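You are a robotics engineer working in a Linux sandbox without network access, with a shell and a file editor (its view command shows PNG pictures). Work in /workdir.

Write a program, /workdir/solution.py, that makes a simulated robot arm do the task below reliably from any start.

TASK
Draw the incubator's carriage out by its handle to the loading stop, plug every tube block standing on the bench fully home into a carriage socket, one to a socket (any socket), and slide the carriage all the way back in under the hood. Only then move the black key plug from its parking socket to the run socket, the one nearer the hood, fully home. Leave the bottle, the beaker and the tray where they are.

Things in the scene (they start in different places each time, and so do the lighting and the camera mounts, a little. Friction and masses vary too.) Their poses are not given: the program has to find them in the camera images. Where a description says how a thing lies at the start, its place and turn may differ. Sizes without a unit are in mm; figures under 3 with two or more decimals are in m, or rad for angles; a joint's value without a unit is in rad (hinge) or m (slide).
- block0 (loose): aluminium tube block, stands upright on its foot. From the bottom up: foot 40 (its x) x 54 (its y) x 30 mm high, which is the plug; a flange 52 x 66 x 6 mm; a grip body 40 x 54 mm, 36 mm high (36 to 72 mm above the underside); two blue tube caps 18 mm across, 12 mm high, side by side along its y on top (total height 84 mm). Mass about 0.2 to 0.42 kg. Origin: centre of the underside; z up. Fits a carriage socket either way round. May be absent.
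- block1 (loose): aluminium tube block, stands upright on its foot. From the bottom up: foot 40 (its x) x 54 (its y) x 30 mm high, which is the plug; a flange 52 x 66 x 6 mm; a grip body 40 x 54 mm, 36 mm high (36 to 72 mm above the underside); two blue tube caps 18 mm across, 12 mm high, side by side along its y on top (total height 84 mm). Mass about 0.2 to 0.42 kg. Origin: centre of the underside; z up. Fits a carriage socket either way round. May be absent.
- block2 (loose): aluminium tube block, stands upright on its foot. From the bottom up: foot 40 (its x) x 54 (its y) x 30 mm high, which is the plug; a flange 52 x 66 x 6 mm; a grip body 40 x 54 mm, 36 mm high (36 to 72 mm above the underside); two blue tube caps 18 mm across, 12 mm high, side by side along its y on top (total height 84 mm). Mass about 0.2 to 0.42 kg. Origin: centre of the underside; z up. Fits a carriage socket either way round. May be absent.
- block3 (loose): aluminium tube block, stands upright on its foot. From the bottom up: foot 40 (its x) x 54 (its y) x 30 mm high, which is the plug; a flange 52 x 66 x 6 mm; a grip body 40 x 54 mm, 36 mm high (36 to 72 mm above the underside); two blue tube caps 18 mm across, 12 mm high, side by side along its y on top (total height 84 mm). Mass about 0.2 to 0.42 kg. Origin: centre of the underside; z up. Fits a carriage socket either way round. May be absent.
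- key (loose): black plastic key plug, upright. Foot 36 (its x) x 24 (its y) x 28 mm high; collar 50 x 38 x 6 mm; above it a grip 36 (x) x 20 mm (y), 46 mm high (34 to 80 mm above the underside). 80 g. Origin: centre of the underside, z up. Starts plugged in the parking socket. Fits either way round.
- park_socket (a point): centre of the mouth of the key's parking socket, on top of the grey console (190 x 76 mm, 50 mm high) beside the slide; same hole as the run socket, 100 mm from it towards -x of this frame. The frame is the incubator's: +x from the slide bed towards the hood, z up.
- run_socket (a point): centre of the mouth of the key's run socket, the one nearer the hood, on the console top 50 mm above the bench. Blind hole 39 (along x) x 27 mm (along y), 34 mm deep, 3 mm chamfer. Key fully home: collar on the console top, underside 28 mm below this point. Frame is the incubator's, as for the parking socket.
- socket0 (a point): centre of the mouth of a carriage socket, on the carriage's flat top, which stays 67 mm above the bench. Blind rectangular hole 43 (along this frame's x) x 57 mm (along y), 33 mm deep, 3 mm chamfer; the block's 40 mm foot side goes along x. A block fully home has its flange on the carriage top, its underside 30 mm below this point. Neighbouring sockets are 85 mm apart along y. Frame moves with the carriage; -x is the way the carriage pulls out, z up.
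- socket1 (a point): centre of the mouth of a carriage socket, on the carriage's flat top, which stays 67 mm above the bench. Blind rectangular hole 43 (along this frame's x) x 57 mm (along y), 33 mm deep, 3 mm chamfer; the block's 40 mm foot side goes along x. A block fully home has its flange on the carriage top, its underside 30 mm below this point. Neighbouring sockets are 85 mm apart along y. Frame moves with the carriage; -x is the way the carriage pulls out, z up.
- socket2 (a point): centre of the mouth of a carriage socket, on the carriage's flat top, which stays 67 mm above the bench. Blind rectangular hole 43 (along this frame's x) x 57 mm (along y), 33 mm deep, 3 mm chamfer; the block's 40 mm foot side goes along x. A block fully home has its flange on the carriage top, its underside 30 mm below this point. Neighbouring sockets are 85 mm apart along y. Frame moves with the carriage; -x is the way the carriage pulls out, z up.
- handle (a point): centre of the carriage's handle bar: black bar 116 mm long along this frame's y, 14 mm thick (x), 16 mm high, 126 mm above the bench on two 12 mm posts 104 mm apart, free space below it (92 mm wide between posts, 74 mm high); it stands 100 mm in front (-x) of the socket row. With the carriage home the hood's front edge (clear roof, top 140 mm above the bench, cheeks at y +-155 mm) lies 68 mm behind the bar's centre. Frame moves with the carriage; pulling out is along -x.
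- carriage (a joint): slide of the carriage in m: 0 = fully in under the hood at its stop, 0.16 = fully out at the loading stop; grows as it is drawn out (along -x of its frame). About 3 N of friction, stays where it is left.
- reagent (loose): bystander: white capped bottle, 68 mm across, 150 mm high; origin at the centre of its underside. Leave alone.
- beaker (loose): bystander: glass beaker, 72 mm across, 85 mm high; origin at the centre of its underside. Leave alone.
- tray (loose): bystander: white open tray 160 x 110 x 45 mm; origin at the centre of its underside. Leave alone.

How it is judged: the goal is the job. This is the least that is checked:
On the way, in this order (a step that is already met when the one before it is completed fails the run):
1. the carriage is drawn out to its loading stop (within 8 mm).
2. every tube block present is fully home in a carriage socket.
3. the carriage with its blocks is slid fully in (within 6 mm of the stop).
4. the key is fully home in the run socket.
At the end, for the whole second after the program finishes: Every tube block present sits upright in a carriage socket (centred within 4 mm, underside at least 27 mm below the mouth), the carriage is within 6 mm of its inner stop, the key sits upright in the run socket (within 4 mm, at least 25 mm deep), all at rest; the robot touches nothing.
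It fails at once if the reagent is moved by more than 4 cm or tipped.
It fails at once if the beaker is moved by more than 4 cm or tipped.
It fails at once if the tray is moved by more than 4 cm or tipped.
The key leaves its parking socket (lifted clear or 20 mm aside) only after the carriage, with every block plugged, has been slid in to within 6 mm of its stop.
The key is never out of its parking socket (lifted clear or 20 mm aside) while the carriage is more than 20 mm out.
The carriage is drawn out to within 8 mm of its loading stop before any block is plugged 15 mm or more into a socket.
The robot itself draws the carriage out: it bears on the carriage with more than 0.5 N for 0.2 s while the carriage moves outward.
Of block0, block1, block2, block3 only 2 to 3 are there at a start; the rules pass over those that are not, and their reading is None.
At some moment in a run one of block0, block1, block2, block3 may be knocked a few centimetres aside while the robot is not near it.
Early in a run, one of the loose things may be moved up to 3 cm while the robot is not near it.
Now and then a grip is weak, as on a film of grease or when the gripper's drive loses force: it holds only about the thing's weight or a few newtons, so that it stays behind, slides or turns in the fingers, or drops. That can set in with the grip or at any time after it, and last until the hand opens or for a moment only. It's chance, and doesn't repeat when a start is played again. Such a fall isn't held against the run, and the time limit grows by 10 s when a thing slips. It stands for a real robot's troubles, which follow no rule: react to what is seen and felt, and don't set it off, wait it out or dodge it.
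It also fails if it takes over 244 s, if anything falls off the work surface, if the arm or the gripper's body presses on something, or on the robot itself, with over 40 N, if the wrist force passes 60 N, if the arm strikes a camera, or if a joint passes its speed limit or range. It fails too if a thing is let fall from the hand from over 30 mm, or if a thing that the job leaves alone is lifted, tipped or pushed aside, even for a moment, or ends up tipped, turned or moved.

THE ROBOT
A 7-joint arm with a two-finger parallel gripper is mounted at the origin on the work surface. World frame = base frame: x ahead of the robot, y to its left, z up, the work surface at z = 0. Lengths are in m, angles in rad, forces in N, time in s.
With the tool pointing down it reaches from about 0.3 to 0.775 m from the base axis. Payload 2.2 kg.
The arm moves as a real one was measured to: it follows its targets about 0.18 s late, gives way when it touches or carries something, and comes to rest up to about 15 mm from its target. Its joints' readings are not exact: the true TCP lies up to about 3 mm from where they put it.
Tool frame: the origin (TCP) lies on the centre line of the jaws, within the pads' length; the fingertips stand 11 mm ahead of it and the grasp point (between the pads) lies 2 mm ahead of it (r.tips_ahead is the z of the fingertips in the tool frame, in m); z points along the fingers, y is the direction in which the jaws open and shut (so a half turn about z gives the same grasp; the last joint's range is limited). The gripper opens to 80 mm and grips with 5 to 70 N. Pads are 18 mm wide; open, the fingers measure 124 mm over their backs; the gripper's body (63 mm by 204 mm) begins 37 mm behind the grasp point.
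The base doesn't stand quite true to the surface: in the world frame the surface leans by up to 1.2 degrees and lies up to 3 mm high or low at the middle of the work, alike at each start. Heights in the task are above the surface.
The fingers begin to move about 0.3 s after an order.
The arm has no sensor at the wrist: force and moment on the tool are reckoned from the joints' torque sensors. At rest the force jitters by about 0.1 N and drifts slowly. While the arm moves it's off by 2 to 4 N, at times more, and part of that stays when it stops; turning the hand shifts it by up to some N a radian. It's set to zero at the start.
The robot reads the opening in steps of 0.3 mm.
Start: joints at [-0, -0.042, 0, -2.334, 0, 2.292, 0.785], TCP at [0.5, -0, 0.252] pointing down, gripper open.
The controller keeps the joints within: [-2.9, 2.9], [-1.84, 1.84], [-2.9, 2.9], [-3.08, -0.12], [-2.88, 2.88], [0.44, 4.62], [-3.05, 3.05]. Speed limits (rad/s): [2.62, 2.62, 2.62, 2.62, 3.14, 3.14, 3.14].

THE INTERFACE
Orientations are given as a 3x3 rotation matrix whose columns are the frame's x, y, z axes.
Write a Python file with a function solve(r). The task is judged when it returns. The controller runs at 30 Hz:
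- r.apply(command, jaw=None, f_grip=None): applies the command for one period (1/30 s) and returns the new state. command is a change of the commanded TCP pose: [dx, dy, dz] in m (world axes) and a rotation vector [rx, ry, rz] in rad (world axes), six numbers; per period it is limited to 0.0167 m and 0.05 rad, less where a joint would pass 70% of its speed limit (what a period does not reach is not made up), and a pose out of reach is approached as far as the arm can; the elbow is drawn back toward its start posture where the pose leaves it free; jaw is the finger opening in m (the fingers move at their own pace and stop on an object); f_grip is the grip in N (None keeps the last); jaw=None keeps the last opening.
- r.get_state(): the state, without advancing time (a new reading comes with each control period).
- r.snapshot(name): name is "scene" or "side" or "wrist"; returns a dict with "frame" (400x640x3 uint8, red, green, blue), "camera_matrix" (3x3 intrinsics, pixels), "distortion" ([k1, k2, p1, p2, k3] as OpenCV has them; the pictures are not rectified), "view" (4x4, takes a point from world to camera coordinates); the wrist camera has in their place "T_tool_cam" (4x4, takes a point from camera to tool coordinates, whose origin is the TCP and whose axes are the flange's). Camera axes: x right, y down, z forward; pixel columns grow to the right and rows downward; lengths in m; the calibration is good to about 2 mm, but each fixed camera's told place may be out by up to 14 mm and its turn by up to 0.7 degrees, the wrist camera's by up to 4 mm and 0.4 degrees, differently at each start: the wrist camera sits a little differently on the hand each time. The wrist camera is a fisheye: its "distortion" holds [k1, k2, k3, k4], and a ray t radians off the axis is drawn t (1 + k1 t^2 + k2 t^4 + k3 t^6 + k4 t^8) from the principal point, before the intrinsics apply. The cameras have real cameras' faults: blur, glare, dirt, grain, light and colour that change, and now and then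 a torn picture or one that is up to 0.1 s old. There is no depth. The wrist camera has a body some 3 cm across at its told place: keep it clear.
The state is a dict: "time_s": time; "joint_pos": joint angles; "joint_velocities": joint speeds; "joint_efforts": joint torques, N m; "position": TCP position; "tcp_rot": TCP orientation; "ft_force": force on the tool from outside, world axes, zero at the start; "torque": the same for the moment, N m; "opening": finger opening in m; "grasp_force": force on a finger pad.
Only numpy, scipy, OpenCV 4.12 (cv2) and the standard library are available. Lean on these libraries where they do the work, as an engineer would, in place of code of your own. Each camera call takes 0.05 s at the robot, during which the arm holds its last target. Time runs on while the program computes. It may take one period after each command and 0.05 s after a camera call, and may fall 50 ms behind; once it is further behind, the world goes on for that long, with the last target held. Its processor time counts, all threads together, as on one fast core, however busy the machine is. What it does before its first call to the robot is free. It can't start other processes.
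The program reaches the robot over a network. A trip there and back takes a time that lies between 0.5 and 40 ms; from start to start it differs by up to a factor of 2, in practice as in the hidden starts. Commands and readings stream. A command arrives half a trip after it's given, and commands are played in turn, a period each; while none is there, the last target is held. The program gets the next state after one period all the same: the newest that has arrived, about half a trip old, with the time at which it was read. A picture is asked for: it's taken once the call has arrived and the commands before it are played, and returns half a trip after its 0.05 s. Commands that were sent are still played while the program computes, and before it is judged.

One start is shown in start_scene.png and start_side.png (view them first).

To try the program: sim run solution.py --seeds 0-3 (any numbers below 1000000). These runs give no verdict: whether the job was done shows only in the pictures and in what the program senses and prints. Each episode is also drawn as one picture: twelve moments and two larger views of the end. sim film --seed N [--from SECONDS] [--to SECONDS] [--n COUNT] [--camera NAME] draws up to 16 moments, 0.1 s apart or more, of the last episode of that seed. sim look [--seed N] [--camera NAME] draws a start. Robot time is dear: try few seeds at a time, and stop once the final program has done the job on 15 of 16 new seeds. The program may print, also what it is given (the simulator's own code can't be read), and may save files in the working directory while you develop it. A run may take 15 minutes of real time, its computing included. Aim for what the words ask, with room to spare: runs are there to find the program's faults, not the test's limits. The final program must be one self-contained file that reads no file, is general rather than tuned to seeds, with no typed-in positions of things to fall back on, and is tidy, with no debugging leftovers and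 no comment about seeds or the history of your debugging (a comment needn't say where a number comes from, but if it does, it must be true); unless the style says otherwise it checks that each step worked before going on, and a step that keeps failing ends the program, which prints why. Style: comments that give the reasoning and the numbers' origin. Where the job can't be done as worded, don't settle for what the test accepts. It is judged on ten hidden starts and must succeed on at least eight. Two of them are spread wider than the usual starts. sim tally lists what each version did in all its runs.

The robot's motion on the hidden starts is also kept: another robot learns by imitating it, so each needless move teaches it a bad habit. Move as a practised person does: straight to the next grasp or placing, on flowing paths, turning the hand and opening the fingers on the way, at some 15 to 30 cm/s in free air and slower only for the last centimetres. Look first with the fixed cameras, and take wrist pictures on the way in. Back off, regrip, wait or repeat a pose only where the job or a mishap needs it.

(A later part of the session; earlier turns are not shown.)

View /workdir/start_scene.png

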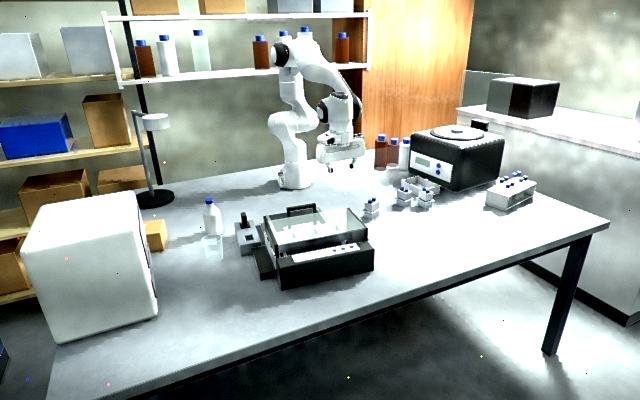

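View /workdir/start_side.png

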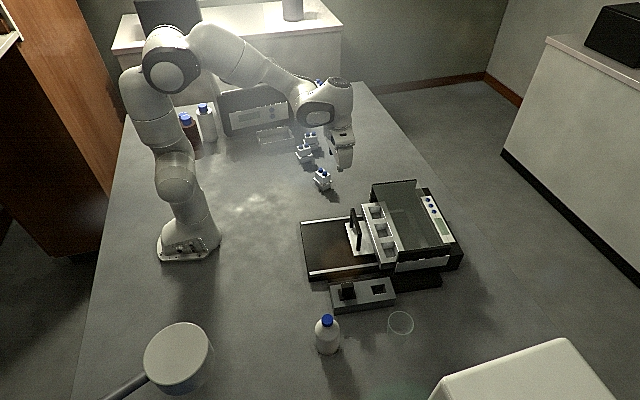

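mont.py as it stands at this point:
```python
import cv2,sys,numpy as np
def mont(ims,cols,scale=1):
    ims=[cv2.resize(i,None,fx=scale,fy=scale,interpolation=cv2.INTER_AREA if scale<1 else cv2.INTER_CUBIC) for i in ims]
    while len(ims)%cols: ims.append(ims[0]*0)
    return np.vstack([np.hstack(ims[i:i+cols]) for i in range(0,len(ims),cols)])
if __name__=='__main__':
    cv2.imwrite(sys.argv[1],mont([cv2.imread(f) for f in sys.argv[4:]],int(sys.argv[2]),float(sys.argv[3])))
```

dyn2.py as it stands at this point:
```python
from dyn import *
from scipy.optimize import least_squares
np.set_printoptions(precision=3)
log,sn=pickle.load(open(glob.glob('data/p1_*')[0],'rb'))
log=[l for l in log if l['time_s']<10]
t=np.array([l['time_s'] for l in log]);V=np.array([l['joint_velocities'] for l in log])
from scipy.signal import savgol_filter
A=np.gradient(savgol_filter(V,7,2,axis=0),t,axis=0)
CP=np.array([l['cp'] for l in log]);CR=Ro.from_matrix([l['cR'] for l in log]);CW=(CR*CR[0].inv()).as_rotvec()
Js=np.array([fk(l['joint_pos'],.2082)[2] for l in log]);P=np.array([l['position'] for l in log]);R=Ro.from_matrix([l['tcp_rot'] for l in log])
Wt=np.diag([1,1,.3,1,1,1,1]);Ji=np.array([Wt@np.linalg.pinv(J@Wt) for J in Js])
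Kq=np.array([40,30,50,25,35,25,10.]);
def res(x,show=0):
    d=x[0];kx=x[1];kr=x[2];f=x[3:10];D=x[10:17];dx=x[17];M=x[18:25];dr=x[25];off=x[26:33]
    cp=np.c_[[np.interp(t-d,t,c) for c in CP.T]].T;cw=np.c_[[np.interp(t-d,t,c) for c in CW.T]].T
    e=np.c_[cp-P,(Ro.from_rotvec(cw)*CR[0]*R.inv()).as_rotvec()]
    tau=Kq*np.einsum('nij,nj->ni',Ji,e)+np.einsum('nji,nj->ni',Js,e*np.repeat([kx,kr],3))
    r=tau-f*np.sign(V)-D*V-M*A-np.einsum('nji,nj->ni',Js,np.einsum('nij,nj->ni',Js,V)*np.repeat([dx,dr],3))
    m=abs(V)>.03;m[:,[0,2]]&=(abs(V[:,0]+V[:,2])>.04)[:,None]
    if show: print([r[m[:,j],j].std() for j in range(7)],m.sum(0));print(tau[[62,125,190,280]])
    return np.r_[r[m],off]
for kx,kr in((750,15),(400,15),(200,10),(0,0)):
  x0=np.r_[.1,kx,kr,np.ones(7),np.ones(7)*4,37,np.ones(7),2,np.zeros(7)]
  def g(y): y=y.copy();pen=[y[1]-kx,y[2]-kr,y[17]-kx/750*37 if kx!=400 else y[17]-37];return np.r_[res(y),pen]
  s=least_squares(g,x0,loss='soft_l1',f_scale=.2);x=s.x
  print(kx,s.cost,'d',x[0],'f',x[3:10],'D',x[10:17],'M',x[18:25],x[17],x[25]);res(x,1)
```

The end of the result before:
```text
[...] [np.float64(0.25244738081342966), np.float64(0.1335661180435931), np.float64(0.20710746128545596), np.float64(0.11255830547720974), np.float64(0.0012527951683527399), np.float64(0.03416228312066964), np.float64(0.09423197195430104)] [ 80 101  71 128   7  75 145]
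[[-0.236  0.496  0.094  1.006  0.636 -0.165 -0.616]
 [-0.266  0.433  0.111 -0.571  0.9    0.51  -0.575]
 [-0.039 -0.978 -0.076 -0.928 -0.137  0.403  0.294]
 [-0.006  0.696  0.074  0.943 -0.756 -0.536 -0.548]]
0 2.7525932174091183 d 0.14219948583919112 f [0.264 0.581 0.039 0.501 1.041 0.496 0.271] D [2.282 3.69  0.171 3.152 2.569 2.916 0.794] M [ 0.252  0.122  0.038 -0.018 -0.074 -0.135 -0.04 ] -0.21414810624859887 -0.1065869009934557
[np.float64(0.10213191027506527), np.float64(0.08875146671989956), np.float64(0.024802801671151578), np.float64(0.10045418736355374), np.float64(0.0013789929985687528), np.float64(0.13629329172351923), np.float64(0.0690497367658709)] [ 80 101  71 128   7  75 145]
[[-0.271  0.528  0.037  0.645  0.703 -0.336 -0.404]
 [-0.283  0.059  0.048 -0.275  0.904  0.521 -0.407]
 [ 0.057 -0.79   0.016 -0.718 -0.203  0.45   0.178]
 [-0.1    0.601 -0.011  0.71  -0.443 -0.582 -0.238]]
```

```bash
cd /workdir; cat > part_vis.py <<'E'
# ---------------------------------------------------------------- geometry

def frame(position=(0, 0, 0), rotvec=(0, 0, 0)):
    """4x4 pose from a position and a rotation vector."""
    T = np.eye(4)
    T[:3, :3] = cv2.Rodrigues(np.array(rotvec, float))[0]
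    T[:3, 3] = position
    return T


def moved(T, points):
    return np.asarray(points) @ T[:3, :3].T + T[:3, 3]


def shifted(T, step):
    """T with a six-vector (shift, turn about its own origin) added in the outer axes."""
    out = frame(T[:3, 3] + step[:3], step[3:])
    out[:3, :3] = out[:3, :3] @ T[:3, :3]
    return out


def between(A, B):
    """The six-vector that takes pose A to pose B."""
    turn = Rotation.from_matrix(B[:3, :3] @ A[:3, :3].T).as_rotvec()
    return np.r_[B[:3, 3] - A[:3, 3], turn]


def heading(T):
    return np.arctan2(T[1, 0], T[0, 0])


def unit(v):
    return v / np.maximum(np.linalg.norm(v, axis=-1, keepdims=True), 1e-12)


# ---------------------------------------------------------------- shapes

class Shape:
    """A thing as the cameras see it: short pieces of edge, and boxes that hide what is behind.

    Each piece knows its two faces, so whether it is an outline, a crease or hidden follows
    from the viewpoint.  `shade` is +1 for a thing brighter than its background, -1 for a
    darker one, 0 when it may be either.  Sizes are given in mm and kept in m.
    """

    def __init__(self):
        self.edges = np.zeros((0, 16))
        self.boxes = np.zeros((0, 2, 3))

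    def add(self, at, along, face, side, shade, solid, depth, blue=False):
        at = np.atleast_2d(at) * MM
        columns = [np.broadcast_to(v, at.shape) for v in (along, face, side)]
        flags = np.tile([shade, solid, depth * MM, blue], (len(at), 1))
        self.edges = np.vstack([self.edges, np.hstack([at, *columns, flags])])

    def line(self, a, b, face, side, shade=0, solid=False, depth=0, pitch=10):
        """`solid`: both faces look alike, so the edge counts whichever of them is in view.
        `depth`: height of the side face, for an edge that also shows as a crease."""
        a, b = np.array(a, float), np.array(b, float)
        n = max(1, int(np.linalg.norm(b - a) / pitch + 0.37))
        at = a + np.outer((np.arange(n) + 0.5) / n, b - a)
        self.add(at, unit(b - a), face, side, shade, solid, depth)

    def rim(self, x, y, z, sides="xXyY", face=1, hole=False, **look):
        """Edges of a level rectangle; x and X name its low and high side."""
        for name in sides:
            high = int(name.isupper())
            out = (2 * high - 1) * (-1 if hole else 1)
            if name in "xX":
                self.line((x[high], y[0], z), (x[high], y[1], z), (0, 0, face), (out, 0, 0), **look)
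            else:
                self.line((x[0], y[high], z), (x[1], y[high], z), (0, 0, face), (0, out, 0), **look)

    def uprights(self, x, y, z, **look):
        for i in (0, 1):
            for j in (0, 1):
                self.line((x[i], y[j], z[0]), (x[i], y[j], z[1]),
                          (2 * i - 1, 0, 0), (0, 2 * j - 1, 0), solid=True, **look)

    def box(self, x, y, z):
        self.boxes = np.concatenate([self.boxes, [np.array([x, y, z], float).T * MM]])

    def hides(self, eye, points):
        """Which points lie behind one of the boxes (slab test; all in the shape's frame)."""
        ray = (points - eye)[:, None, :] + 1e-9
        # The boxes are shrunk a little so that they do not hide their own edges.
        t0 = (self.boxes[:, 0] + 0.3 * MM - eye) / ray
        t1 = (self.boxes[:, 1] - 0.3 * MM - eye) / ray
        enter, leave = np.minimum(t0, t1).max(2), np.maximum(t0, t1).min(2)
        return ((enter < leave) & (enter < 1) & (leave > 0)).any(1)


def span(width, centre=0):
    return centre - width / 2, centre + width / 2


#MODEL


# ---------------------------------------------------------------- pictures

class Picture:
    """One camera frame with its lens model."""

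    def __init__(self, shot):
        self.K = np.array(shot["camera_matrix"], float)
        self.distortion = np.array(shot["distortion"], float)
        self.fisheye = "T_tool_cam" in shot
        # Told pose of the camera: in the tool frame for the wrist, else in the world.
        self.told = np.array(shot["T_tool_cam"]) if self.fisheye else np.linalg.inv(shot["view"])
        rgb = cv2.GaussianBlur(shot["frame"].astype(np.float32), (0, 0), 0.8)
        # Green has the least colour fringing.  The bench is grey and fills most of the
        # picture, so the median colour is the white balance.
        self.grey = np.ascontiguousarray(rgb[..., 1])
        white = np.median(rgb[::8, ::8].reshape(-1, 3), axis=0) + 1
        red, green, blue = cv2.split(rgb * (white[1] / white).astype(np.float32))
        self.blue = blue - np.maximum(red, green)
        self.blueness = self.blue / (blue + 25)

    def project(self, points):
        """Pixels of points in camera coordinates, and their derivatives by those points."""
        points = np.array(points, float).reshape(-1, 1, 3)
        points[..., 2] = np.maximum(points[..., 2], 1e-3)
        zero = np.zeros(3)
        if self.fisheye:
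            uv, J = cv2.fisheye.projectPoints(points, zero, zero, self.K, self.distortion)
            return uv[:, 0], J[:, 11:14].reshape(-1, 2, 3)
        uv, J = cv2.projectPoints(points, zero, zero, self.K, self.distortion)
        return uv[:, 0], J[:, 3:6].reshape(-1, 2, 3)

    def inside(self, uv, margin=4):
        return ((uv > margin) & (uv < np.array(self.grey.shape[::-1]) - 1 - margin)).all(-1)

    def rays(self, uv):
        lens = cv2.fisheye if self.fisheye else cv2
        flat = lens.undistortPoints(np.array(uv, float).reshape(-1, 1, 2), self.K, self.distortion)
        return unit(np.c_[flat[:, 0], np.ones(len(flat))])


def sample(image, uv):
    return cv2.remap(image, uv.astype(np.float32), None, cv2.INTER_LINEAR,
                     borderMode=cv2.BORDER_REPLICATE)


def visible_edges(pic, shape, T, screens):
    """The pieces of a shape at pose T (camera coordinates) that can be looked for, and the
    sign of the step expected across each, going outward."""
    e = shape.edges
    at, face, side = moved(T, e[:, :3]), e[:, 6:9] @ T[:3, :3].T, e[:, 9:12] @ T[:3, :3].T
    shade, solid, depth, blue = e[:, 12:].T
    view = unit(-at)
    front, flank = (face * view).sum(1), (side * view).sum(1)
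    outline = ((front > 0) & (flank <= 0)) | ((front <= 0) & (flank > 0) & (solid > 0))
    # A crease counts only if its side face is some pixels wide; otherwise it could be
    # taken for that face's other edge.
    width = depth * flank / np.linalg.norm(at, axis=1) * pic.K[0, 0]
    crease = (front > 0) & (flank > 0) & ((width > 4) | (blue > 0))
    keep = (outline | crease) & (view[:, 2] < -0.2) & pic.inside(pic.project(at)[0])
    for screen, S in screens:
        back = np.linalg.inv(S)
        keep[keep] = ~screen.hides(back[:3, 3], moved(back, at[keep]))
    outward = np.where((front > 0)[:, None], side, face)
    return e[keep], outward[keep], np.where(outline | (blue > 0), shade, 0)[keep]


def fit_edges(pic, shapes, place, prior, screens=()):
    """Fit the state behind `place` to the edges in a picture.

    place(x) gives the pose of each shape in camera coordinates for a change x of the state;
    `prior` is the covariance of x.  Returns x, its covariance, and for each shape the number
    of pieces of edge looked for and found.
    """
    size = len(prior)
    x, root, trust = np.zeros(size), np.linalg.cholesky(prior), np.linalg.inv(prior)
    cov, counts = prior, np.zeros((len(shapes), 2), int)
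    for coarse in (True, False):
        poses = place(x)
        nudged = [place(x + 1e-5 * d) for d in np.eye(size)]
        hiders = [*zip(shapes, poses), *screens]
        parts = []
        for k, (shape, T) in enumerate(zip(shapes, poses)):
            e, outward, sign = visible_edges(pic, shape, T, hiders)
            slope = np.array([n[k] - T for n in nudged])[:, :3] / 1e-5
            motion = np.einsum("sij,nj->nis", slope, np.c_[e[:, :3], np.ones(len(e))])
            parts.append((moved(T, e[:, :3]), e[:, 3:6] @ T[:3, :3].T, outward, sign,
                          e[:, 15] > 0, motion, np.full(len(e), k)))
        at, along, outward, sign, blue, motion, owner = map(np.concatenate, zip(*parts))
        if len(at) < 8:
            return np.zeros(size), prior, counts * 0
        uv, lens = pic.project(at)
        tangent = unit(np.einsum("nij,nj->ni", lens, along))
        normal = tangent[:, ::-1] * (1, -1)
        normal *= np.where(np.einsum("ni,nij,nj->n", normal, lens, outward) < 0, -1, 1)[:, None]
        H = np.einsum("ni,nij,njs->ns", normal, lens, motion)

        # Strength of the step at each half pixel across each piece.
        reach = int(np.clip(3 * np.linalg.norm(H @ root, axis=1).max(), 6, 40)) if coarse else 6
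        offsets = np.arange(-2 * reach, 2 * reach + 1) / 2
        across = uv[:, None] + offsets[:, None] * normal[:, None]
        profile = sum(sample(pic.grey, across + d * tangent[:, None]) for d in (-2, 0, 2)) / 3
        level = cv2.blur(profile, (13, 1)) + 25
        if blue.any():
            profile[blue] = sample(pic.blue, across[blue])
        step = -2 * np.gradient(profile, axis=1) / level
        step = np.where(sign[:, None] == 0, np.abs(step), np.maximum(step * sign[:, None], 0))
        step *= pic.inside(across, 1)
        rows = np.arange(len(at))

        # Coarse: draw states from the prior and close in on those whose edges all fall on
        # steps.  Single pieces would be fooled by the many parallel edges.
        change = np.zeros(size)
        if coarse:
            draw = np.random.default_rng(0)
            merit = np.tanh(step / (3 * EDGE_STEP)).astype(np.float32) * np.where(sign == 0, 0.5, 1)[:, None]
            gain = H @ root
            centre, spread = np.zeros(size), np.eye(size) * 1.3
            for _ in range(6):
                blur = np.clip(np.median(np.linalg.norm(gain @ spread, axis=1)) * 0.6, 1.5, 6)
                table = cv2.GaussianBlur(merit, (0, 1), blur) * np.sqrt(blur)
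                tries = centre + draw.standard_normal((400, size)) @ spread.T
                index = np.clip(np.rint(2 * (tries @ gain.T + reach)).astype(int), 0, 4 * reach)
                score = table[rows, index].sum(1) - 0.5 * (tries ** 2).sum(1)
                best = tries[np.argsort(score)[-30:]]
                centre = best[-10:].mean(0)
                spread = np.linalg.cholesky(np.cov(best.T) + 0.1 * spread @ spread.T)
            change = root @ centre

        # Fine: each piece takes its nearest step; reweighted least squares drops the strays.
        peak = (step >= np.roll(step, 1, 1)) & (step > np.roll(step, -1, 1))
        peak[:, [0, -1]] = False
        for window in (2.5, 2.0, 1.5, 1.2) if coarse else (1.5, 1.2, 1.0):
            near = np.exp(-0.5 * ((offsets - (H @ change)[:, None]) / window) ** 2)
            i = np.clip(np.argmax(peak * np.sqrt(step) * near, axis=1), 1, 4 * reach - 1)
            a, b, c = step[rows, i - 1], step[rows, i], step[rows, i + 1]
            seen = offsets[i] + np.clip(0.25 * (c - a) / np.maximum(2 * b - a - c, 1e-6), -0.25, 0.25)
            miss = seen - H @ change
            weight = np.minimum(b / (3 * EDGE_STEP), 1) * (b > EDGE_STEP / 2) * np.where(sign == 0, 0.5, 1)
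            weight = weight / (1 + (2 * miss / window) ** 2) / EDGE_NOISE ** 2
            cov = np.linalg.inv(trust + H.T @ (weight[:, None] * H))
            change = cov @ (H.T @ (weight * seen) - trust @ x)
        x = x + change
        found = (b > EDGE_STEP) & (np.abs(seen - H @ change) < 1.2)
        counts = np.array([[(owner == k).sum(), found[owner == k].sum()] for k in range(len(shapes))])
        DBG.update(uv=uv+normal*(H@change)[:,None],hit=uv+normal*seen[:,None],found=found,normal=normal,w=weight,at=at,owner=owner,poses=poses)  #DEV
    return x, cov, counts
E
cat > head0.py <<'E'
import cv2, numpy as np
from scipy.spatial.transform import Rotation
MM=1e-3; EDGE_STEP=0.025; EDGE_NOISE=1.5; DBG={}
E
cat > calib.py <<'E'
import pickle,glob,sys,time
exec(open('head0.py').read()+open('part_vis.py').read())
from mont import mont
from scipy.optimize import least_squares
np.set_printoptions(suppress=True,linewidth=220,precision=2)
D=dict(bx=-302,by=124,bz=27,ri=103,ro=115,rz=33,rx=-299,re=150,cx=44,cy=135,tx=-120,ty=75,tz=44,kx=-103,ky=-213,kc=-153,hz=126,bo=0,kz=50)
def model(d):
    g=type('d',(),d)
    B=Shape();C=Shape()
    B.rim((g.bx,-40),span(2*g.by),g.bz,'x',shade=-1)
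    for y in ((g.ri,g.ro),(-g.ro,-g.ri)): B.rim((g.rx,100),y,g.rz,'yY',shade=1)
    B.box((g.bx,150),span(2*g.by),(0,g.bz))
    X,Y=span(190,g.kc),span(76,g.ky)
    B.rim(X,Y,g.kz,depth=50);B.box(X,Y,(0,g.kz))
    B.rim(span(45,g.kx),span(33,g.ky),g.kz,hole=True,depth=50,pitch=6)
    for s in(1,-1): B.box((-34,200),span(14,s*156),(0,141))
    X,Y=span(50,g.kx-100),span(38,g.ky)
    B.rim(X,Y,g.kz+6,shade=-1,pitch=6);B.rim(X,Y,g.kz,face=-1,solid=True,shade=-1,pitch=6);B.box(X,Y,(50,56));B.box(span(37,g.kx-100),span(21,g.ky),(50,103))
    X,Y=span(2*g.cx),span(2*g.cy)
    C.rim(X,Y,67,shade=1,depth=25);C.box(X,Y,(36,67))
    X,Y=(g.tx,-g.cx),span(2*g.ty)
    C.rim(X,Y,g.tz,'xyY',shade=1);C.box(X,Y,(36,g.tz))
    for y in(-85,0,85): C.rim(span(49),span(63,y),67,hole=True,depth=50)
    X,Y=span(14,-100),span(116)
    C.rim(X,Y,g.hz+8,'xX',shade=-1);C.rim(X,Y,g.hz-8,'xX',face=-1,solid=True,shade=-1);C.box(X,Y,span(16,g.hz))
    for y in(-52,52): C.box(span(13,-100),span(13,y),(44,120))
    return B,C
def hand(w):
    H=Shape();H.box(span(70),span(215),(-120,-33))
    for s in(1,-1): H.box(span(26),sorted((s*(w*500-2),s*(w*500+24))),(-40,13))
    return H
def tool(st):
    T=np.eye(4);T[:3,:3]=st['tcp_rot'];T[:3,3]=st['position'];return T
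def draw(s,d=None,k=2):
    d=d or DBG
    im=cv2.resize(s['frame'][...,::-1],None,fx=k,fy=k,interpolation=cv2.INTER_CUBIC)
    for u,n,f in zip(d['uv'],d['normal'],d['found']):
        t=n[::-1]*(1,-1)*1.5
        cv2.line(im,tuple(np.int32(((u-t+.5)*k-.5)*16)),tuple(np.int32(((u+t+.5)*k-.5)*16)),(0,255,0) if f else (0,0,255),1,cv2.LINE_AA,4)
    return im
if __name__=='__main__':
  log,sn=pickle.load(open(glob.glob('data/p1_*')[0],'rb'))
  W=[s for s in sn if s['name']=='wrist'];pics=[Picture(s) for s in W]
  q=.041;I=frame((.5927,-.0596,.003),(0,0,-.0267))@frame((q,0,0),(-.02,0,0))
  Ts=[np.linalg.inv(tool(s['st'])@p.told)@I for s,p in zip(W,pics)]
  free=['bx','bz','ri','ro','rz','cx','cy','tx','ty','tz','kx','ky','kc','hz']
  for it in range(4):
    sh=model(D);obs=[];ims=[]
    for i,(s,p) in enumerate(zip(W,pics)):
        pl=lambda x:[Ts[i]@frame(x[:3],x[3:]),Ts[i]@frame(x[:3],x[3:])@frame((-q,0,0))]
        t0=time.time()
        x,c,n=fit_edges(p,sh,pl,np.diag(np.repeat([.004,.01],3)**2)/(1+it),[(hand(s['st']['opening']),np.linalg.inv(p.told))])
        Ts[i]=pl(x)[0];d=dict(DBG);ims.append(draw(s,k=1.5))
        idx=[]
        for k in(0,1):
            loc=moved(np.linalg.inv(d['poses'][k]),d['at'][d['owner']==k]);idx.append(np.linalg.norm(loc[:,None]-sh[k].edges[None,:,:3],axis=2).argmin(1))
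        obs.append((idx,d))
        if it==3: print(i,n.ravel(),time.time()-t0,between(I,tool(s['st'])@p.told@Ts[i])*1e3)
    def res(v):
        d=dict(D,**{k:D[k]+a for k,a in zip(free,v)});s2=model(d);r=[]
        if any(len(a.edges)!=len(b.edges) for a,b in zip(s2,sh)): print('count')
        for i,(idx,o) in enumerate(obs):
            x=v[len(free)+6*i:][:6]*1e-3;T=Ts[i]@frame(x[:3],x[3:])
            P=np.r_[moved(T,s2[0].edges[idx[0],:3]),moved(T@frame((-q,0,0)),s2[1].edges[idx[1],:3])]
            r.append(((pics[i].project(P)[0]-o['hit'])*o['normal']).sum(1)*np.sqrt(o['w'])*1.5)
        return np.r_[np.concatenate(r),v[:len(free)]*.1]
    v0=np.zeros(len(free)+6*len(W));r0=res(v0);J=np.array([(res(v0+e*.01)-r0)/.01 for e in np.eye(len(v0))]).T
    v=-np.linalg.lstsq(J,r0,rcond=None)[0]
    D.update({k:round(float(D[k]+a),2) for k,a in zip(free,v)});print(D,r0.std())
    for i in range(len(W)): x=v[len(free)+6*i:][:6]*1e-3;Ts[i]=Ts[i]@frame(x[:3],x[3:])
  cv2.imwrite('m1.png',mont(ims[:4],2));cv2.imwrite('m2.png',mont(ims[4:],2))
E
python3 calib.py
```

View /workdir/m1.png

```text
{'bx': -303.56, 'by': 124, 'bz': 25.81, 'ri': 103.31, 'ro': 115.27, 'rz': 32.34, 'rx': -299, 're': 150, 'cx': 44.12, 'cy': 134.86, 'tx': -119.2, 'ty': 74.44, 'tz': 42.89, 'kx': -102.85, 'ky': -213.69, 'kc': -152.47, 'hz': 125.86, 'bo': 0, 'kz': 50} 0.27227278785016656
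{'bx': -303.44, 'by': 124, 'bz': 26.46, 'ri': 103.59, 'ro': 115.44, 'rz': 32.06, 'rx': -299, 're': 150, 'cx': 44.22, 'cy': 134.88, 'tx': -119.08, 'ty': 74.38, 'tz': 42.73, 'kx': -102.7, 'ky': -214.13, 'kc': -152.11, 'hz': 125.83, 'bo': 0, 'kz': 50} 0.24288313915105664
{'bx': -303.22, 'by': 124, 'bz': 26.96, 'ri': 103.78, 'ro': 115.51, 'rz': 32.02, 'rx': -299, 're': 150, 'cx': 44.3, 'cy': 134.93, 'tx': -118.98, 'ty': 74.32, 'tz': 42.84, 'kx': -102.51, 'ky': -214.36, 'kc': -151.81, 'hz': 125.73, 'bo': 0, 'kz': 50} 0.2362231332343158
0 [151 129 163 132] 0.0943138599395752 [ 0.5  -1.63 -0.18 -6.98 -4.43 -4.68]
1 [ 92  87 142 124] 0.0809326171875 [-0.81 -2.05 -0.92 -7.21 -3.5  -4.08]
2 [139 112 152 119] 0.092926025390625 [-3.65 -1.   -2.6  -1.9  -7.24  1.03]
3 [150 122  97  79] 0.0881810188293457 [-2.7   0.89 -0.63 -4.59 -9.09 -0.18]
4 [105 101 159 146] 0.0938711166381836 [-1.35  1.08 -1.29 -8.49 -3.64 -2.15]
5 [136 104 149 136] 0.056662797927856445 [ -2.69  -1.18  -0.16 -10.61 -13.14  -4.89]
6 [16 14 95 86] 0.05583691596984863 [  3.39   5.04   2.89   3.26 -15.89   3.89]
7 [ 47  44 117  97] 0.06824421882629395 [  1.86  -3.51   0.36 -14.82  -2.26  -7.54]
{'bx': -303.11, 'by': 124, 'bz': 27.17, 'ri': 103.87, 'ro': 115.54, 'rz': 32.0, 'rx': -299, 're': 150, 'cx': 44.37, 'cy': 134.96, 'tx': -118.89, 'ty': 74.28, 'tz': 42.96, 'kx': -102.36, 'ky': -214.49, 'kc': -151.46, 'hz': 125.34, 'bo': 0, 'kz': 50} 0.23500322308101335
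```

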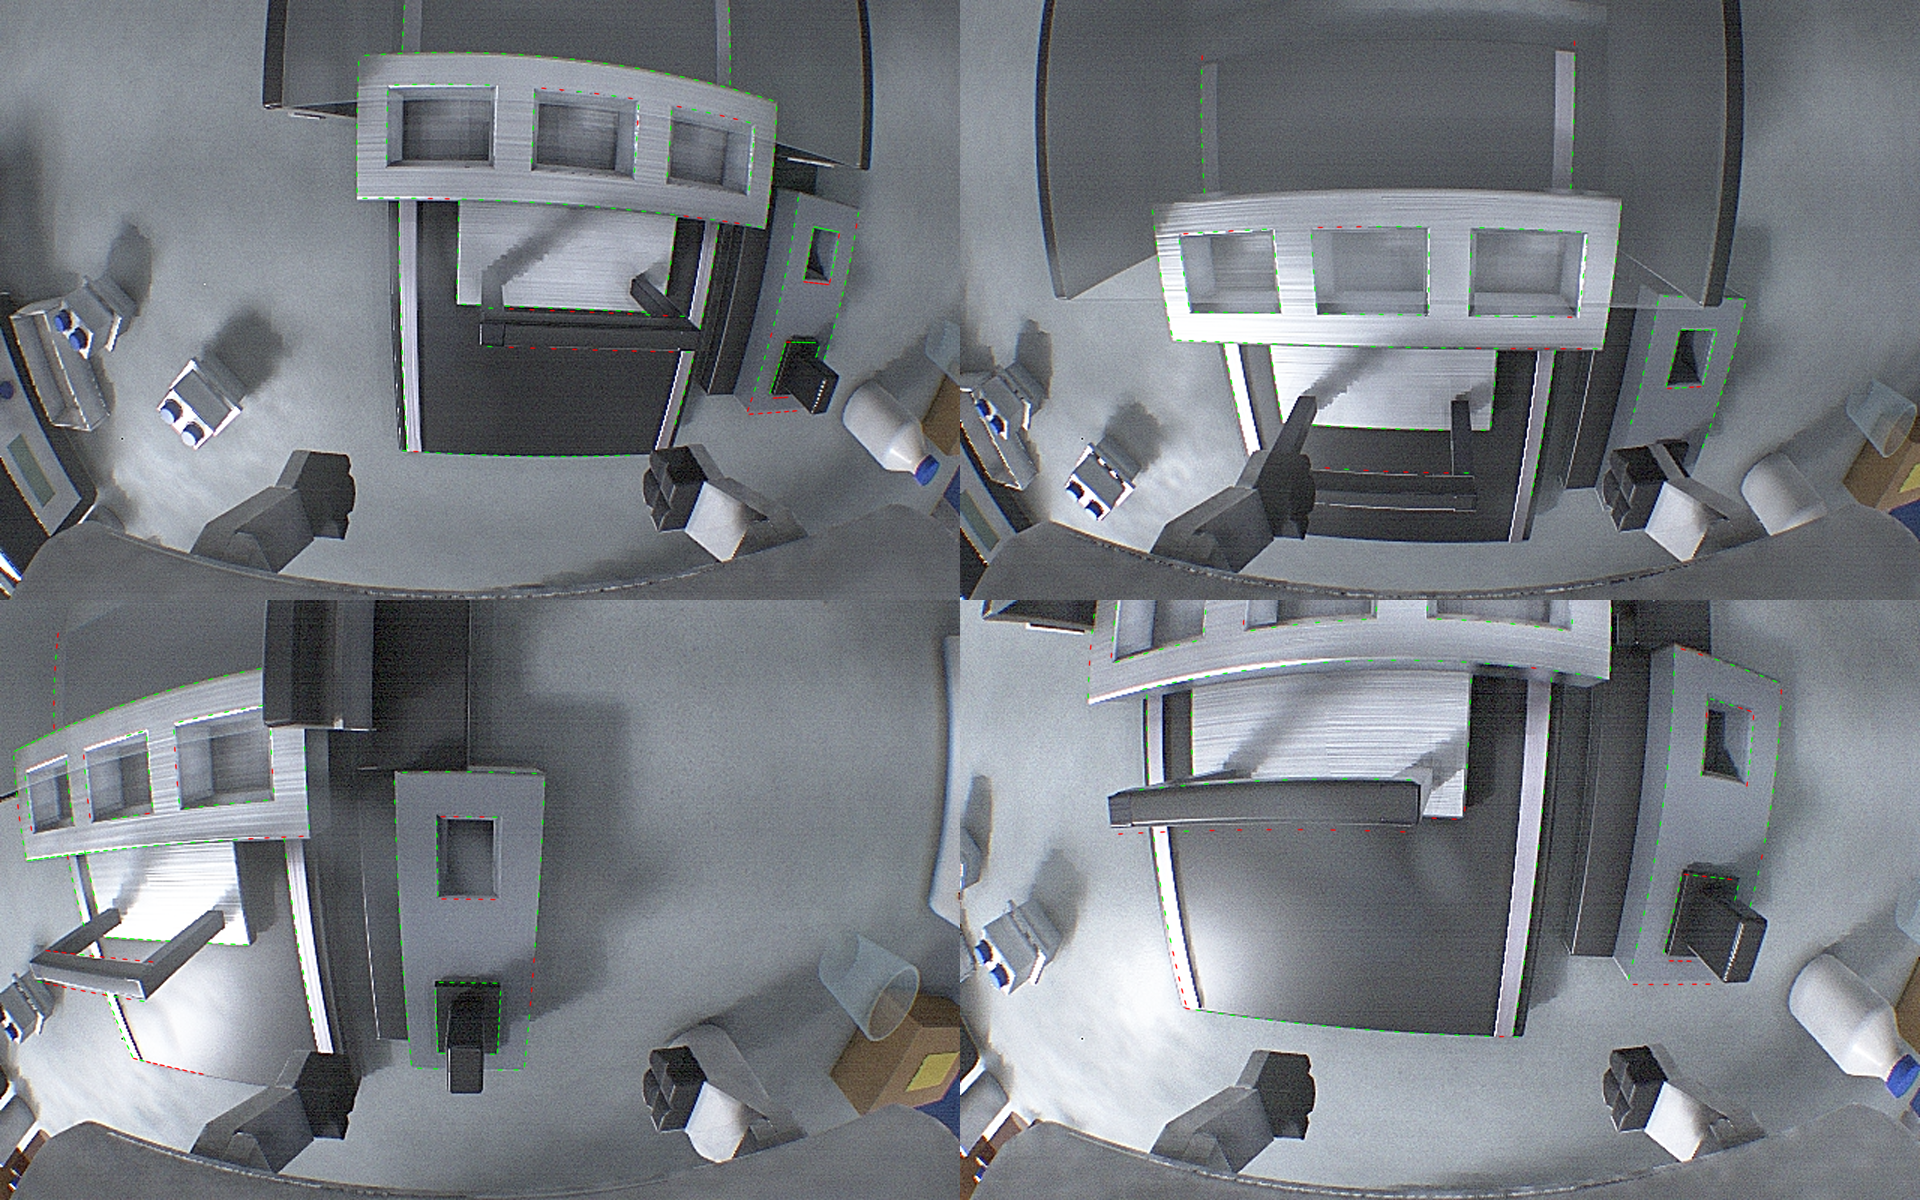

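```bash
cd /workdir; sed -i 's/for it in range(4)/for it in range(14)/; s/if it==3/if it==13/; s/\/(1+it)/\/(1+min(it,3))/' calib.py; OMP_NUM_THREADS=1 OPENBLAS_NUM_THREADS=1 python3 calib.py | tail -12
```

View /workdir/m2.png

```text
{'bx': -303.06, 'by': 124, 'bz': 27.48, 'ri': 103.9, 'ro': 115.85, 'rz': 31.77, 'rx': -299, 're': 150, 'cx': 44.73, 'cy': 135.25, 'tx': -118.75, 'ty': 74.33, 'tz': 43.29, 'kx': -100.33, 'ky': -215.01, 'kc': -150.15, 'hz': 121.52, 'bo': 0, 'kz': 50} 0.21827501377753294
{'bx': -303.25, 'by': 124, 'bz': 27.21, 'ri': 103.91, 'ro': 115.88, 'rz': 31.75, 'rx': -299, 're': 150, 'cx': 44.76, 'cy': 135.27, 'tx': -118.74, 'ty': 74.34, 'tz': 43.28, 'kx': -100.32, 'ky': -215.04, 'kc': -150.11, 'hz': 121.43, 'bo': 0, 'kz': 50} 0.216500051052704
{'bx': -303.54, 'by': 124, 'bz': 26.82, 'ri': 103.92, 'ro': 115.89, 'rz': 31.74, 'rx': -299, 're': 150, 'cx': 44.78, 'cy': 135.28, 'tx': -118.74, 'ty': 74.35, 'tz': 43.26, 'kx': -100.31, 'ky': -215.06, 'kc': -150.08, 'hz': 121.38, 'bo': 0, 'kz': 50} 0.21552113091828098
0 [153 139 163 146] 0.05406618118286133 [ 0.11 -1.75 -0.5  -6.41 -6.27 -5.04]
1 [ 91  87 142 125] 0.05444025993347168 [-0.95 -1.96 -1.54 -6.38 -2.76 -4.2 ]
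2 [135 116 149 129] 0.04769706726074219 [-4.16 -1.   -3.88 -6.47 -0.85 -2.07]
3 [148 129  97  82] 0.048336029052734375 [-2.35  0.88 -2.41 -2.83 -1.59 -1.58]
4 [104  98 159 157] 0.04860663414001465 [-1.44  1.07 -1.84 -7.25 -3.33 -2.04]
5 [135 118 149 130] 0.050556182861328125 [-2.94 -0.41 -1.71 -4.23 -6.98 -3.25]
6 [16 15 95 86] 0.043126583099365234 [  2.96   4.48   2.55   2.27 -10.73   1.28]
7 [ 47  44 118  95] 0.04990839958190918 [  1.82  -3.37   0.71 -11.07  -4.96  -7.19]
{'bx': -303.67, 'by': 124, 'bz': 26.65, 'ri': 103.92, 'ro': 115.89, 'rz': 31.75, 'rx': -299, 're': 150, 'cx': 44.8, 'cy': 135.28, 'tx': -118.74, 'ty': 74.36, 'tz': 43.25, 'kx': -100.31, 'ky': -215.07, 'kc': -150.06, 'hz': 121.31, 'bo': 0, 'kz': 50} 0.2148902871619689
```

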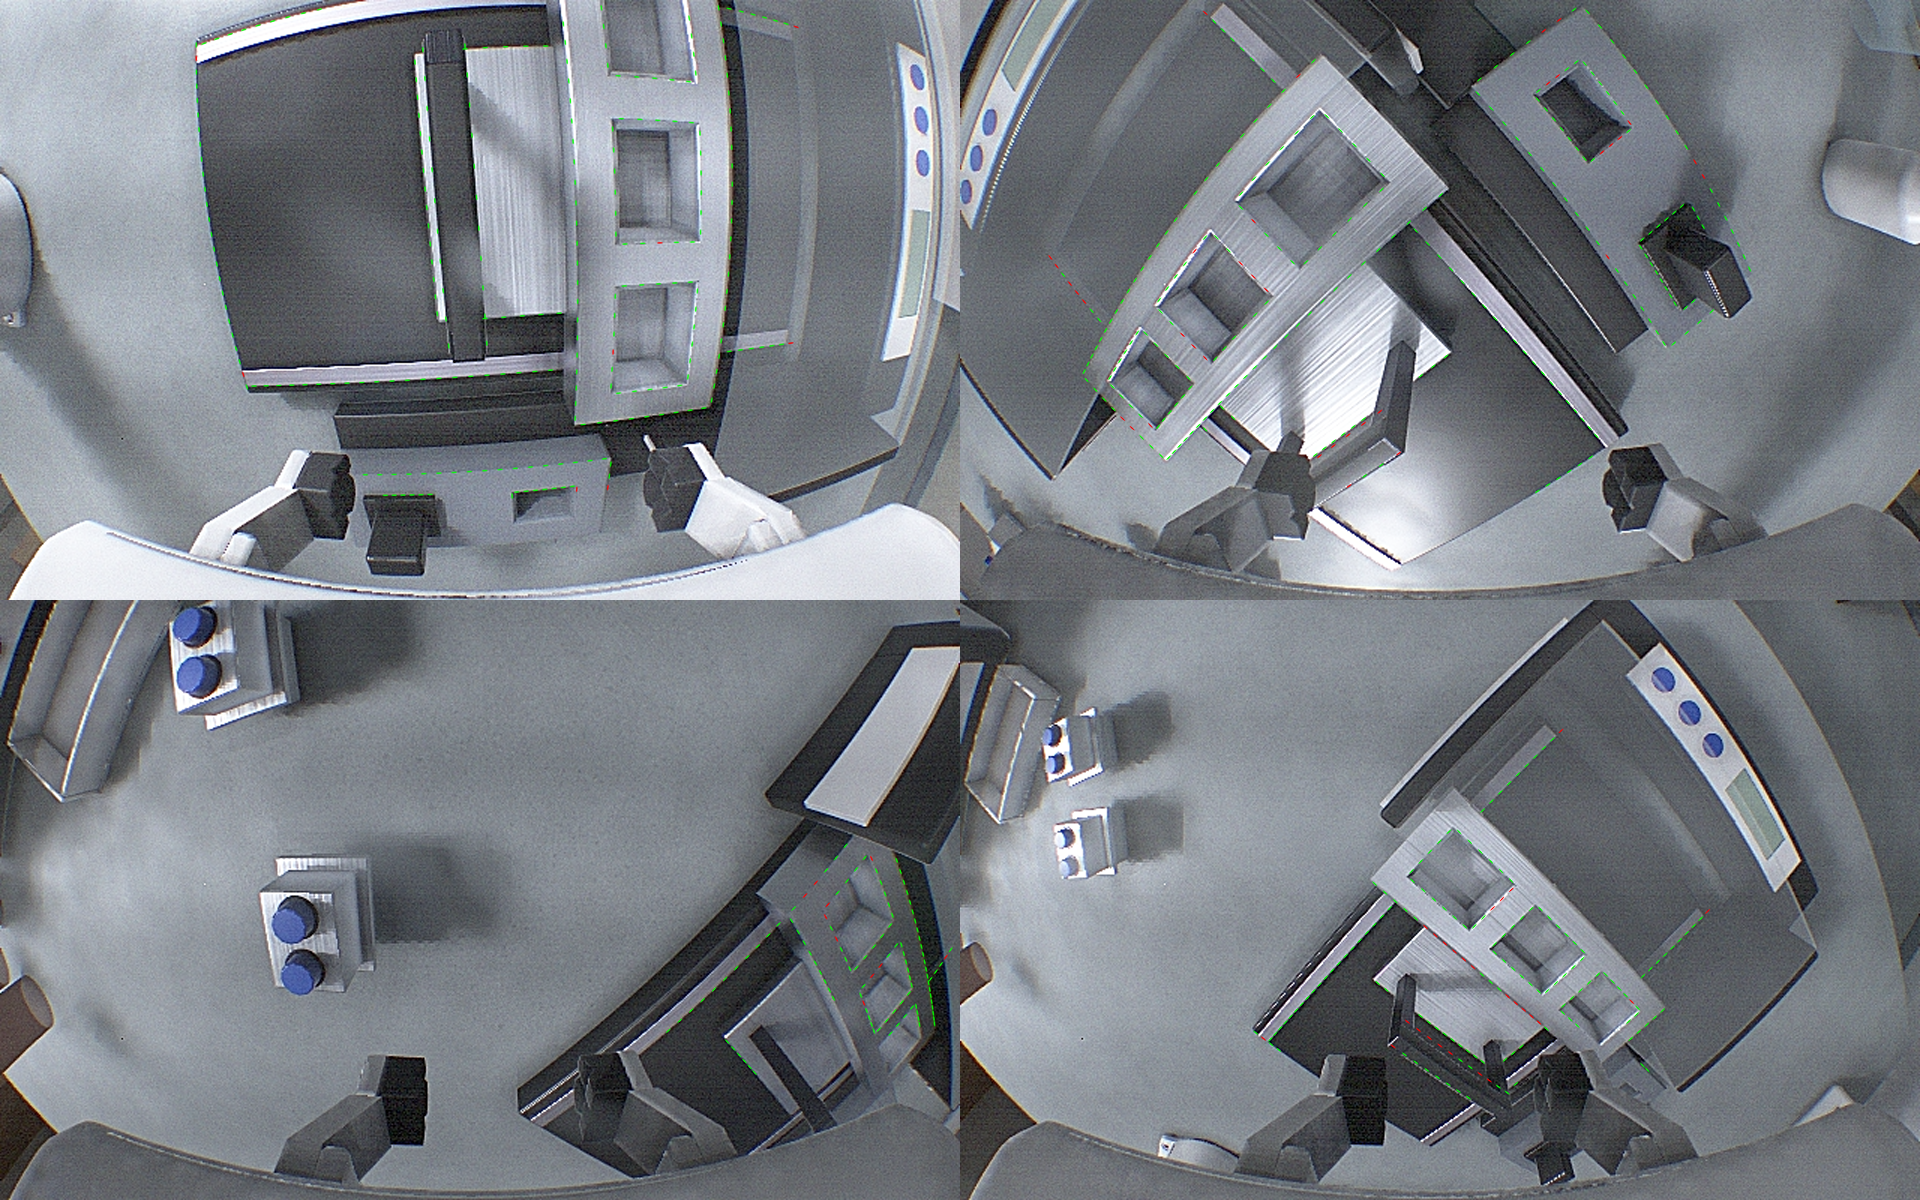

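```bash
cd /workdir; cat > probe2.py <<'E'
import numpy as np, pickle
def solve(r):
    snaps=[]
    for n in ('scene','side','wrist'):
        a=r.get_state(); d=r.snapshot(n); snaps.append(dict(name=n,st=a,**d))
    k=int(snaps[0]["frame"].sum());print(k)
    pickle.dump(snaps,open(f'data/s_{k}.pkl','wb'))
E
time sim run probe2.py --seeds 0-23 > o.txt; python3 - <<'E'
import re,os
t=open('o.txt').read()
for s,k in re.findall(r'seed (\d+): ran.*?printed:\s+(\d+)',t,re.S): os.rename(f'data/s_{k}.pkl',f'data/start_{s}.pkl')
print(t[:400])
E
ls data
```

```text
seed 0: ran (1.48 s)
  peaks (forces smoothed over 0.04 s; joint_speed as a share of its limit): {'wrist_N': 0.04, 'joint_speed': 0.0}
  printed:
    98039529
seed 1: ran (1.51 s)
  peaks (forces smoothed over 0.04 s; joint_speed as a share of its limit): {'wrist_N': 0.04, 'joint_speed': 0.0}
  printed:
    75890198
seed 2: ran (1.5 s)
  peaks (forces smoothed over 0.04 s; joint_speed as a share o
p1_102731204.pkl
start_0.pkl
start_1.pkl
start_10.pkl
start_11.pkl
start_12.pkl
start_13.pkl
start_14.pkl
start_15.pkl
start_16.pkl
start_17.pkl
start_18.pkl
start_19.pkl
start_2.pkl
start_20.pkl
start_21.pkl
start_22.pkl
start_23.pkl
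start_3.pkl
start_4.pkl
start_5.pkl
start_6.pkl
start_7.pkl
start_8.pkl
start_9.pkl

real	1m9.399s
user	0m0.075s
sys	0m0.045s
```

```bash
cd /workdir; cat > part_model.py <<'E'
# The incubator's frame has its origin on the bench under the middle socket with the carriage
# home.  Sizes that the task does not give (bed, rails, carriage plate, tongue, hood's length,
# console's place) were measured by fitting these shapes to wrist pictures from several sides.

def bed_shape():
    s = Shape()
    s.rim((-304, 0), span(248), 26, "x", shade=-1)
    s.box((-304, 150), span(248), (0, 26))
    for rail in ((104, 116), (-116, -104)):
        s.rim((-299, 90), rail, 32, "yY", shade=1, pitch=12)
    for cheek in (158, -158):
        s.box((-34, 200), span(18, cheek), (0, 141))
    x, y = span(190, -150), span(76, CONSOLE_Y / MM)
    s.rim(x, y, 50, depth=50)
    s.box(x, y, (0, 50))
    return s


def hood_shape():
    """The clear roof: in the way of the hand, but not of the cameras."""
    s = Shape()
    s.box((-34, 200), span(330), (0, 141))
    return s


def carriage_shape():
    s = Shape()
    s.rim(span(90), span(270), 67, shade=1, depth=25)
    s.box(span(90), span(270), (36, 67))
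    s.rim((-119, -45), span(149), 43.5, "xyY", shade=1)
    s.box((-119, -45), span(149), (36, 43.5))
    s.box(span(14, -100), span(116), span(16, 126))
    for post in (-52, 52):
        s.box(span(13, -100), span(13, post), (43, 120))
    for y in SOCKET_Y / MM:
        s.rim(span(49), span(63, y), 67, hole=True, depth=50)
    return s


def run_socket_shape():
    s = Shape()
    s.rim(span(45, RUN_X / MM), span(33, CONSOLE_Y / MM), 50, hole=True, depth=50, pitch=6)
    return s


def block_shape():
    s = Shape()
    for x, y, z in ((span(40), span(54), (0, 30)), (span(52), span(66), (30, 36)),
                    (span(40), span(54), (36, 72))):
        s.box(x, y, z)
    s.rim(span(40), span(54), 72, depth=36, pitch=5)
    s.uprights(span(40), span(54), (38, 72), pitch=6)
    s.rim(span(52), span(66), 36, depth=6, pitch=5)
    s.rim(span(52), span(66), 30, face=-1, solid=True, pitch=6)
    s.rim(span(40), span(54), 0, face=-1, solid=True, pitch=5)
    s.uprights(span(40), span(54), (0, 28), pitch=6)
    angle = np.linspace(0, 2 * np.pi, 20, endpoint=False)
    out = np.c_[np.cos(angle), np.sin(angle), 0 * angle]
    along = np.cross((0, 0, 1), out)
    for y in (-CAP_Y / MM, CAP_Y / MM):
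        s.add(9 * out + (0, y, 84), along, (0, 0, 1), out, 1, False, 12, blue=True)
        s.box(span(15), span(15, y), (72, 84))
    return s


def key_shape():
    s = Shape()
    for x, y, z in ((span(36), span(24), (0, 28)), (span(50), span(38), (28, 34)),
                    (span(36), span(20), (34, 80))):
        s.box(x, y, z)
        s.rim(x, y, z[1], shade=-1, pitch=4)
        s.uprights(x, y, z, shade=-1, pitch=4)
        if z[0] < 34:
            s.rim(x, y, z[0], face=-1, solid=True, shade=-1, pitch=4)
    return s


def hand_shape(opening, margin=0):
    """Gripper in the tool frame.  A finger is 22 mm thick at its root (124 mm over the backs
    at 80 mm) and thinner at the tip."""
    s = Shape()
    s.box(span(63 + 2 * margin), span(204 + 2 * margin), (-120, -35 + margin))
    for side in (1, -1):
        for thick, z in ((22, (-35, -8)), (16, (-8, 11 + margin))):
            y = sorted(side * (opening / MM / 2 + np.array([-margin / 2, thick + margin])))
            s.box(span(20 + 2 * margin), y, z)
    return s
E
cat > part_find.py <<'E'
def on_plane(eye, rays, plane, height):
    """Where rays from an eye (world) meet the level `height` of a frame, in that frame."""
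    back = np.linalg.inv(plane)
    eye, rays = moved(back, eye), rays @ back[:3, :3].T
    return eye + rays * ((height - eye[2]) / np.minimum(rays[:, 2], -1e-3))[:, None]


def bed_guesses(views):
    """Likely poses of the incubator, best first, from (picture, camera pose, slack) views.

    Each picture is redrawn as a plan at rail height and searched, turn by turn, for the bed's
    open end: two bright rails on black, cut off by a dark front edge.  `slack` is how far out
    that camera's told pose may put things on the plan.
    """
    cell, n = 4 * MM, 300
    centre = np.array([0.5, 0.0])
    axis = (np.arange(n) - (n - 1) / 2) * cell
    grid = np.stack(np.meshgrid(axis + centre[0], axis + centre[1], [0.03]), -1).reshape(-1, 3)
    plans = []
    for pic, camera, slack in views:
        uv = pic.project(moved(np.linalg.inv(camera), grid))[0].reshape(n, n, 2)
        plans.append((np.log(sample(pic.grey, uv) + 15), pic.inside(uv).astype(np.float32), slack))
    guesses = []
    for yaw in np.radians(np.arange(-60, 61, 2.5)):
        turn = cv2.getRotationMatrix2D(((n - 1) / 2, (n - 1) / 2), np.degrees(yaw), 1)
        total = 0
        for plan, valid, slack in plans:
            plan, valid = cv2.warpAffine(plan, turn, (n, n)), cv2.warpAffine(valid, turn, (n, n))
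            # Rows are y and columns x; the score belongs to the middle of the front edge.
            ridge = plan - np.maximum(np.roll(plan, 2, 0), np.roll(plan, -2, 0))
            front = np.roll(plan, 1, 1) - np.roll(plan, -1, 1)
            rail = cv2.blur(np.tanh(4 * np.maximum(ridge, 0)) * valid, (35, 1), anchor=(0, 0))
            rail = np.maximum(rail, np.roll(rail, 1, 0))
            edge = cv2.blur(np.tanh(4 * front) * valid, (1, 49))
            score = np.minimum(np.roll(rail, 27, 0), np.roll(rail, -28, 0)) + 0.7 * edge
            total = total + cv2.dilate(score, np.ones((2 * int(slack / cell) + 1,) * 2, np.uint8)) \
                * (0.5 if slack else 1)
        _, best, _, (col, row) = cv2.minMaxLoc(total)
        T = frame((*centre, 0), (0, 0, yaw)) @ frame((axis[col] + 0.304, axis[row], 0))
        guesses.append((best, T))
    return [T for _, T in sorted(guesses, key=lambda g: -g[0])]


def blue_patches(pic):
    """Pixel lists of the blue patches in a picture."""
    mask = ((pic.blueness > 0.14) & (pic.blue > 10)).astype(np.uint8)
    count, labels, stats, _ = cv2.connectedComponentsWithStats(mask)
    patches = []
    for k in range(1, count):
        left, top, width, height, area = stats[k]
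        if area >= 4:
            rows, cols = np.nonzero(labels[top:top + height, left:left + width] == k)
            patches.append(np.c_[cols + left, rows + top])
    return patches


def cap_pairs(pic, camera, bench):
    """Rough poses of upright blocks in a wrist picture, from their pairs of blue caps."""
    groups = []
    for uv in blue_patches(pic):
        if len(uv) < 15:
            continue
        uv = uv[::1 + len(uv) // 300]
        at = on_plane(camera[:3, 3], pic.rays(uv) @ camera[:3, :3].T, bench, 0.082)[:, :2]
        # The two caps of a block are 27 mm apart; caps of different blocks 50 mm or more.
        mate = [g for g in groups if np.linalg.norm(g[0].mean(0) - at.mean(0)) < 0.038]
        if mate:
            mate[0].append(at)
        else:
            groups.append([at])
    poses = []
    for group in groups:
        at = np.vstack([a[np.linspace(0, len(a) - 1, 150).astype(int)] for a in group])
        spread, axes = np.linalg.eigh(np.cov(at.T))
        narrow, long = np.sqrt(np.maximum(spread, 0)) / MM
        DBG.setdefault('caps',[]).append((moved(bench,np.r_[at.mean(0),0]),narrow,long,len(group)))  #DEV
        # Two 18 mm discs 27 mm apart have standard deviations of 4.5 and 14 mm.
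        if 2.5 < narrow < 8.5 and 10.5 < long < 19:
            poses.append(bench @ frame((*at.mean(0), 0), (0, 0, np.arctan2(axes[1, 0], axes[0, 0]))))
    return poses
E
cat >> head0.py <<'E'
CONSOLE_Y=-.215;RUN_X=-.1;SOCKET_Y=np.array([-.085,0,.085]);CAP_Y=.0135
E
cat > t1.py <<'E'
import pickle,glob,sys,time
exec(open('head0.py').read()+open('part_vis.py').read()+open('part_model.py').read()+open('part_find.py').read())
cv2.setNumThreads(1)
from mont import mont
import calib
from calib import tool
np.set_printoptions(suppress=True,linewidth=220,precision=1)
B,C,K,BL=bed_shape(),carriage_shape(),key_shape(),block_shape()
ims=[]
for s in range(24):
    sc,sd,w=pickle.load(open(f'data/start_{s}.pkl','rb'))
    p=Picture(w);ps=Picture(sd);cam=tool(w['st'])@p.told
    t0=time.time()
    G=bed_guesses([(p,cam,0),(ps,ps.told,.024)]);t1=time.time()
    T=np.linalg.inv(cam)@G[0];scr=[(hand_shape(.08,3),np.linalg.inv(p.told))]
    x,c,n=fit_edges(p,[B],lambda x:[T@frame(x[:3],x[3:])],np.diag(np.array([.005,.005,.004,.015,.015,.025])**2),scr);T=T@frame(x[:3],x[3:])
    best=[]
    for q in np.arange(.01,.16,.03):
        x,c,n=fit_edges(p,[C],lambda x:[T@frame((-q,0,0))@frame(x[:3],x[3:])],np.diag(np.array([.012,.001,.001,.003,.003,.003])**2),scr);best.append((n[0,1]/max(n[0,0],1),q-x[0]))
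    q=max(best)[1]
    x,c,n=fit_edges(p,[B,C],lambda x:[T@frame(x[:3],x[3:6]),T@frame(x[:3],x[3:6])@frame((-q-x[6],0,0))],np.diag(np.array([.003,.003,.003,.01,.01,.01,.003])**2),scr)
    T=T@frame(x[:3],x[3:6]);q+=x[6];I=cam@T;dd=[dict(DBG)]
    print(s,between(np.eye(4),I)*1e3,'q %.1f'%(q*1e3),n.ravel(),np.array([b[0]*100 for b in best]),'guess',between(G[0],I)[[0,1,5]]*1e3,'%.2f'%(t1-t0))
    DBG['caps']=[]
    for b in cap_pairs(p,cam,I):
        Tb=np.linalg.inv(cam)@b
        x,c,n=fit_edges(p,[BL],lambda x:[Tb@frame(x[:3],x[3:6])],np.diag(np.array([.004,.004,.002,.01,.01,.1])**2),scr);dd.append(dict(DBG))
        print('    blk',b[:3,3]*1e3,x*1e3,n.ravel(),round(n[0,1]/max(1,n[0,0]),2))
    print('    ',[(np.int32(c[0][:2]*1e3).tolist(),round(float(c[1]),1),round(float(c[2]),1)) for c in DBG['caps']])
    ims.append(calib.draw(w,{k:np.concatenate([d[k] for d in dd]) for k in('uv','normal','found')},1))
cv2.imwrite('m1.png',mont(ims[:12],3));cv2.imwrite('m2.png',mont(ims[12:],3))
E
export OPENBLAS_NUM_THREADS=1; python3 t1.py
```

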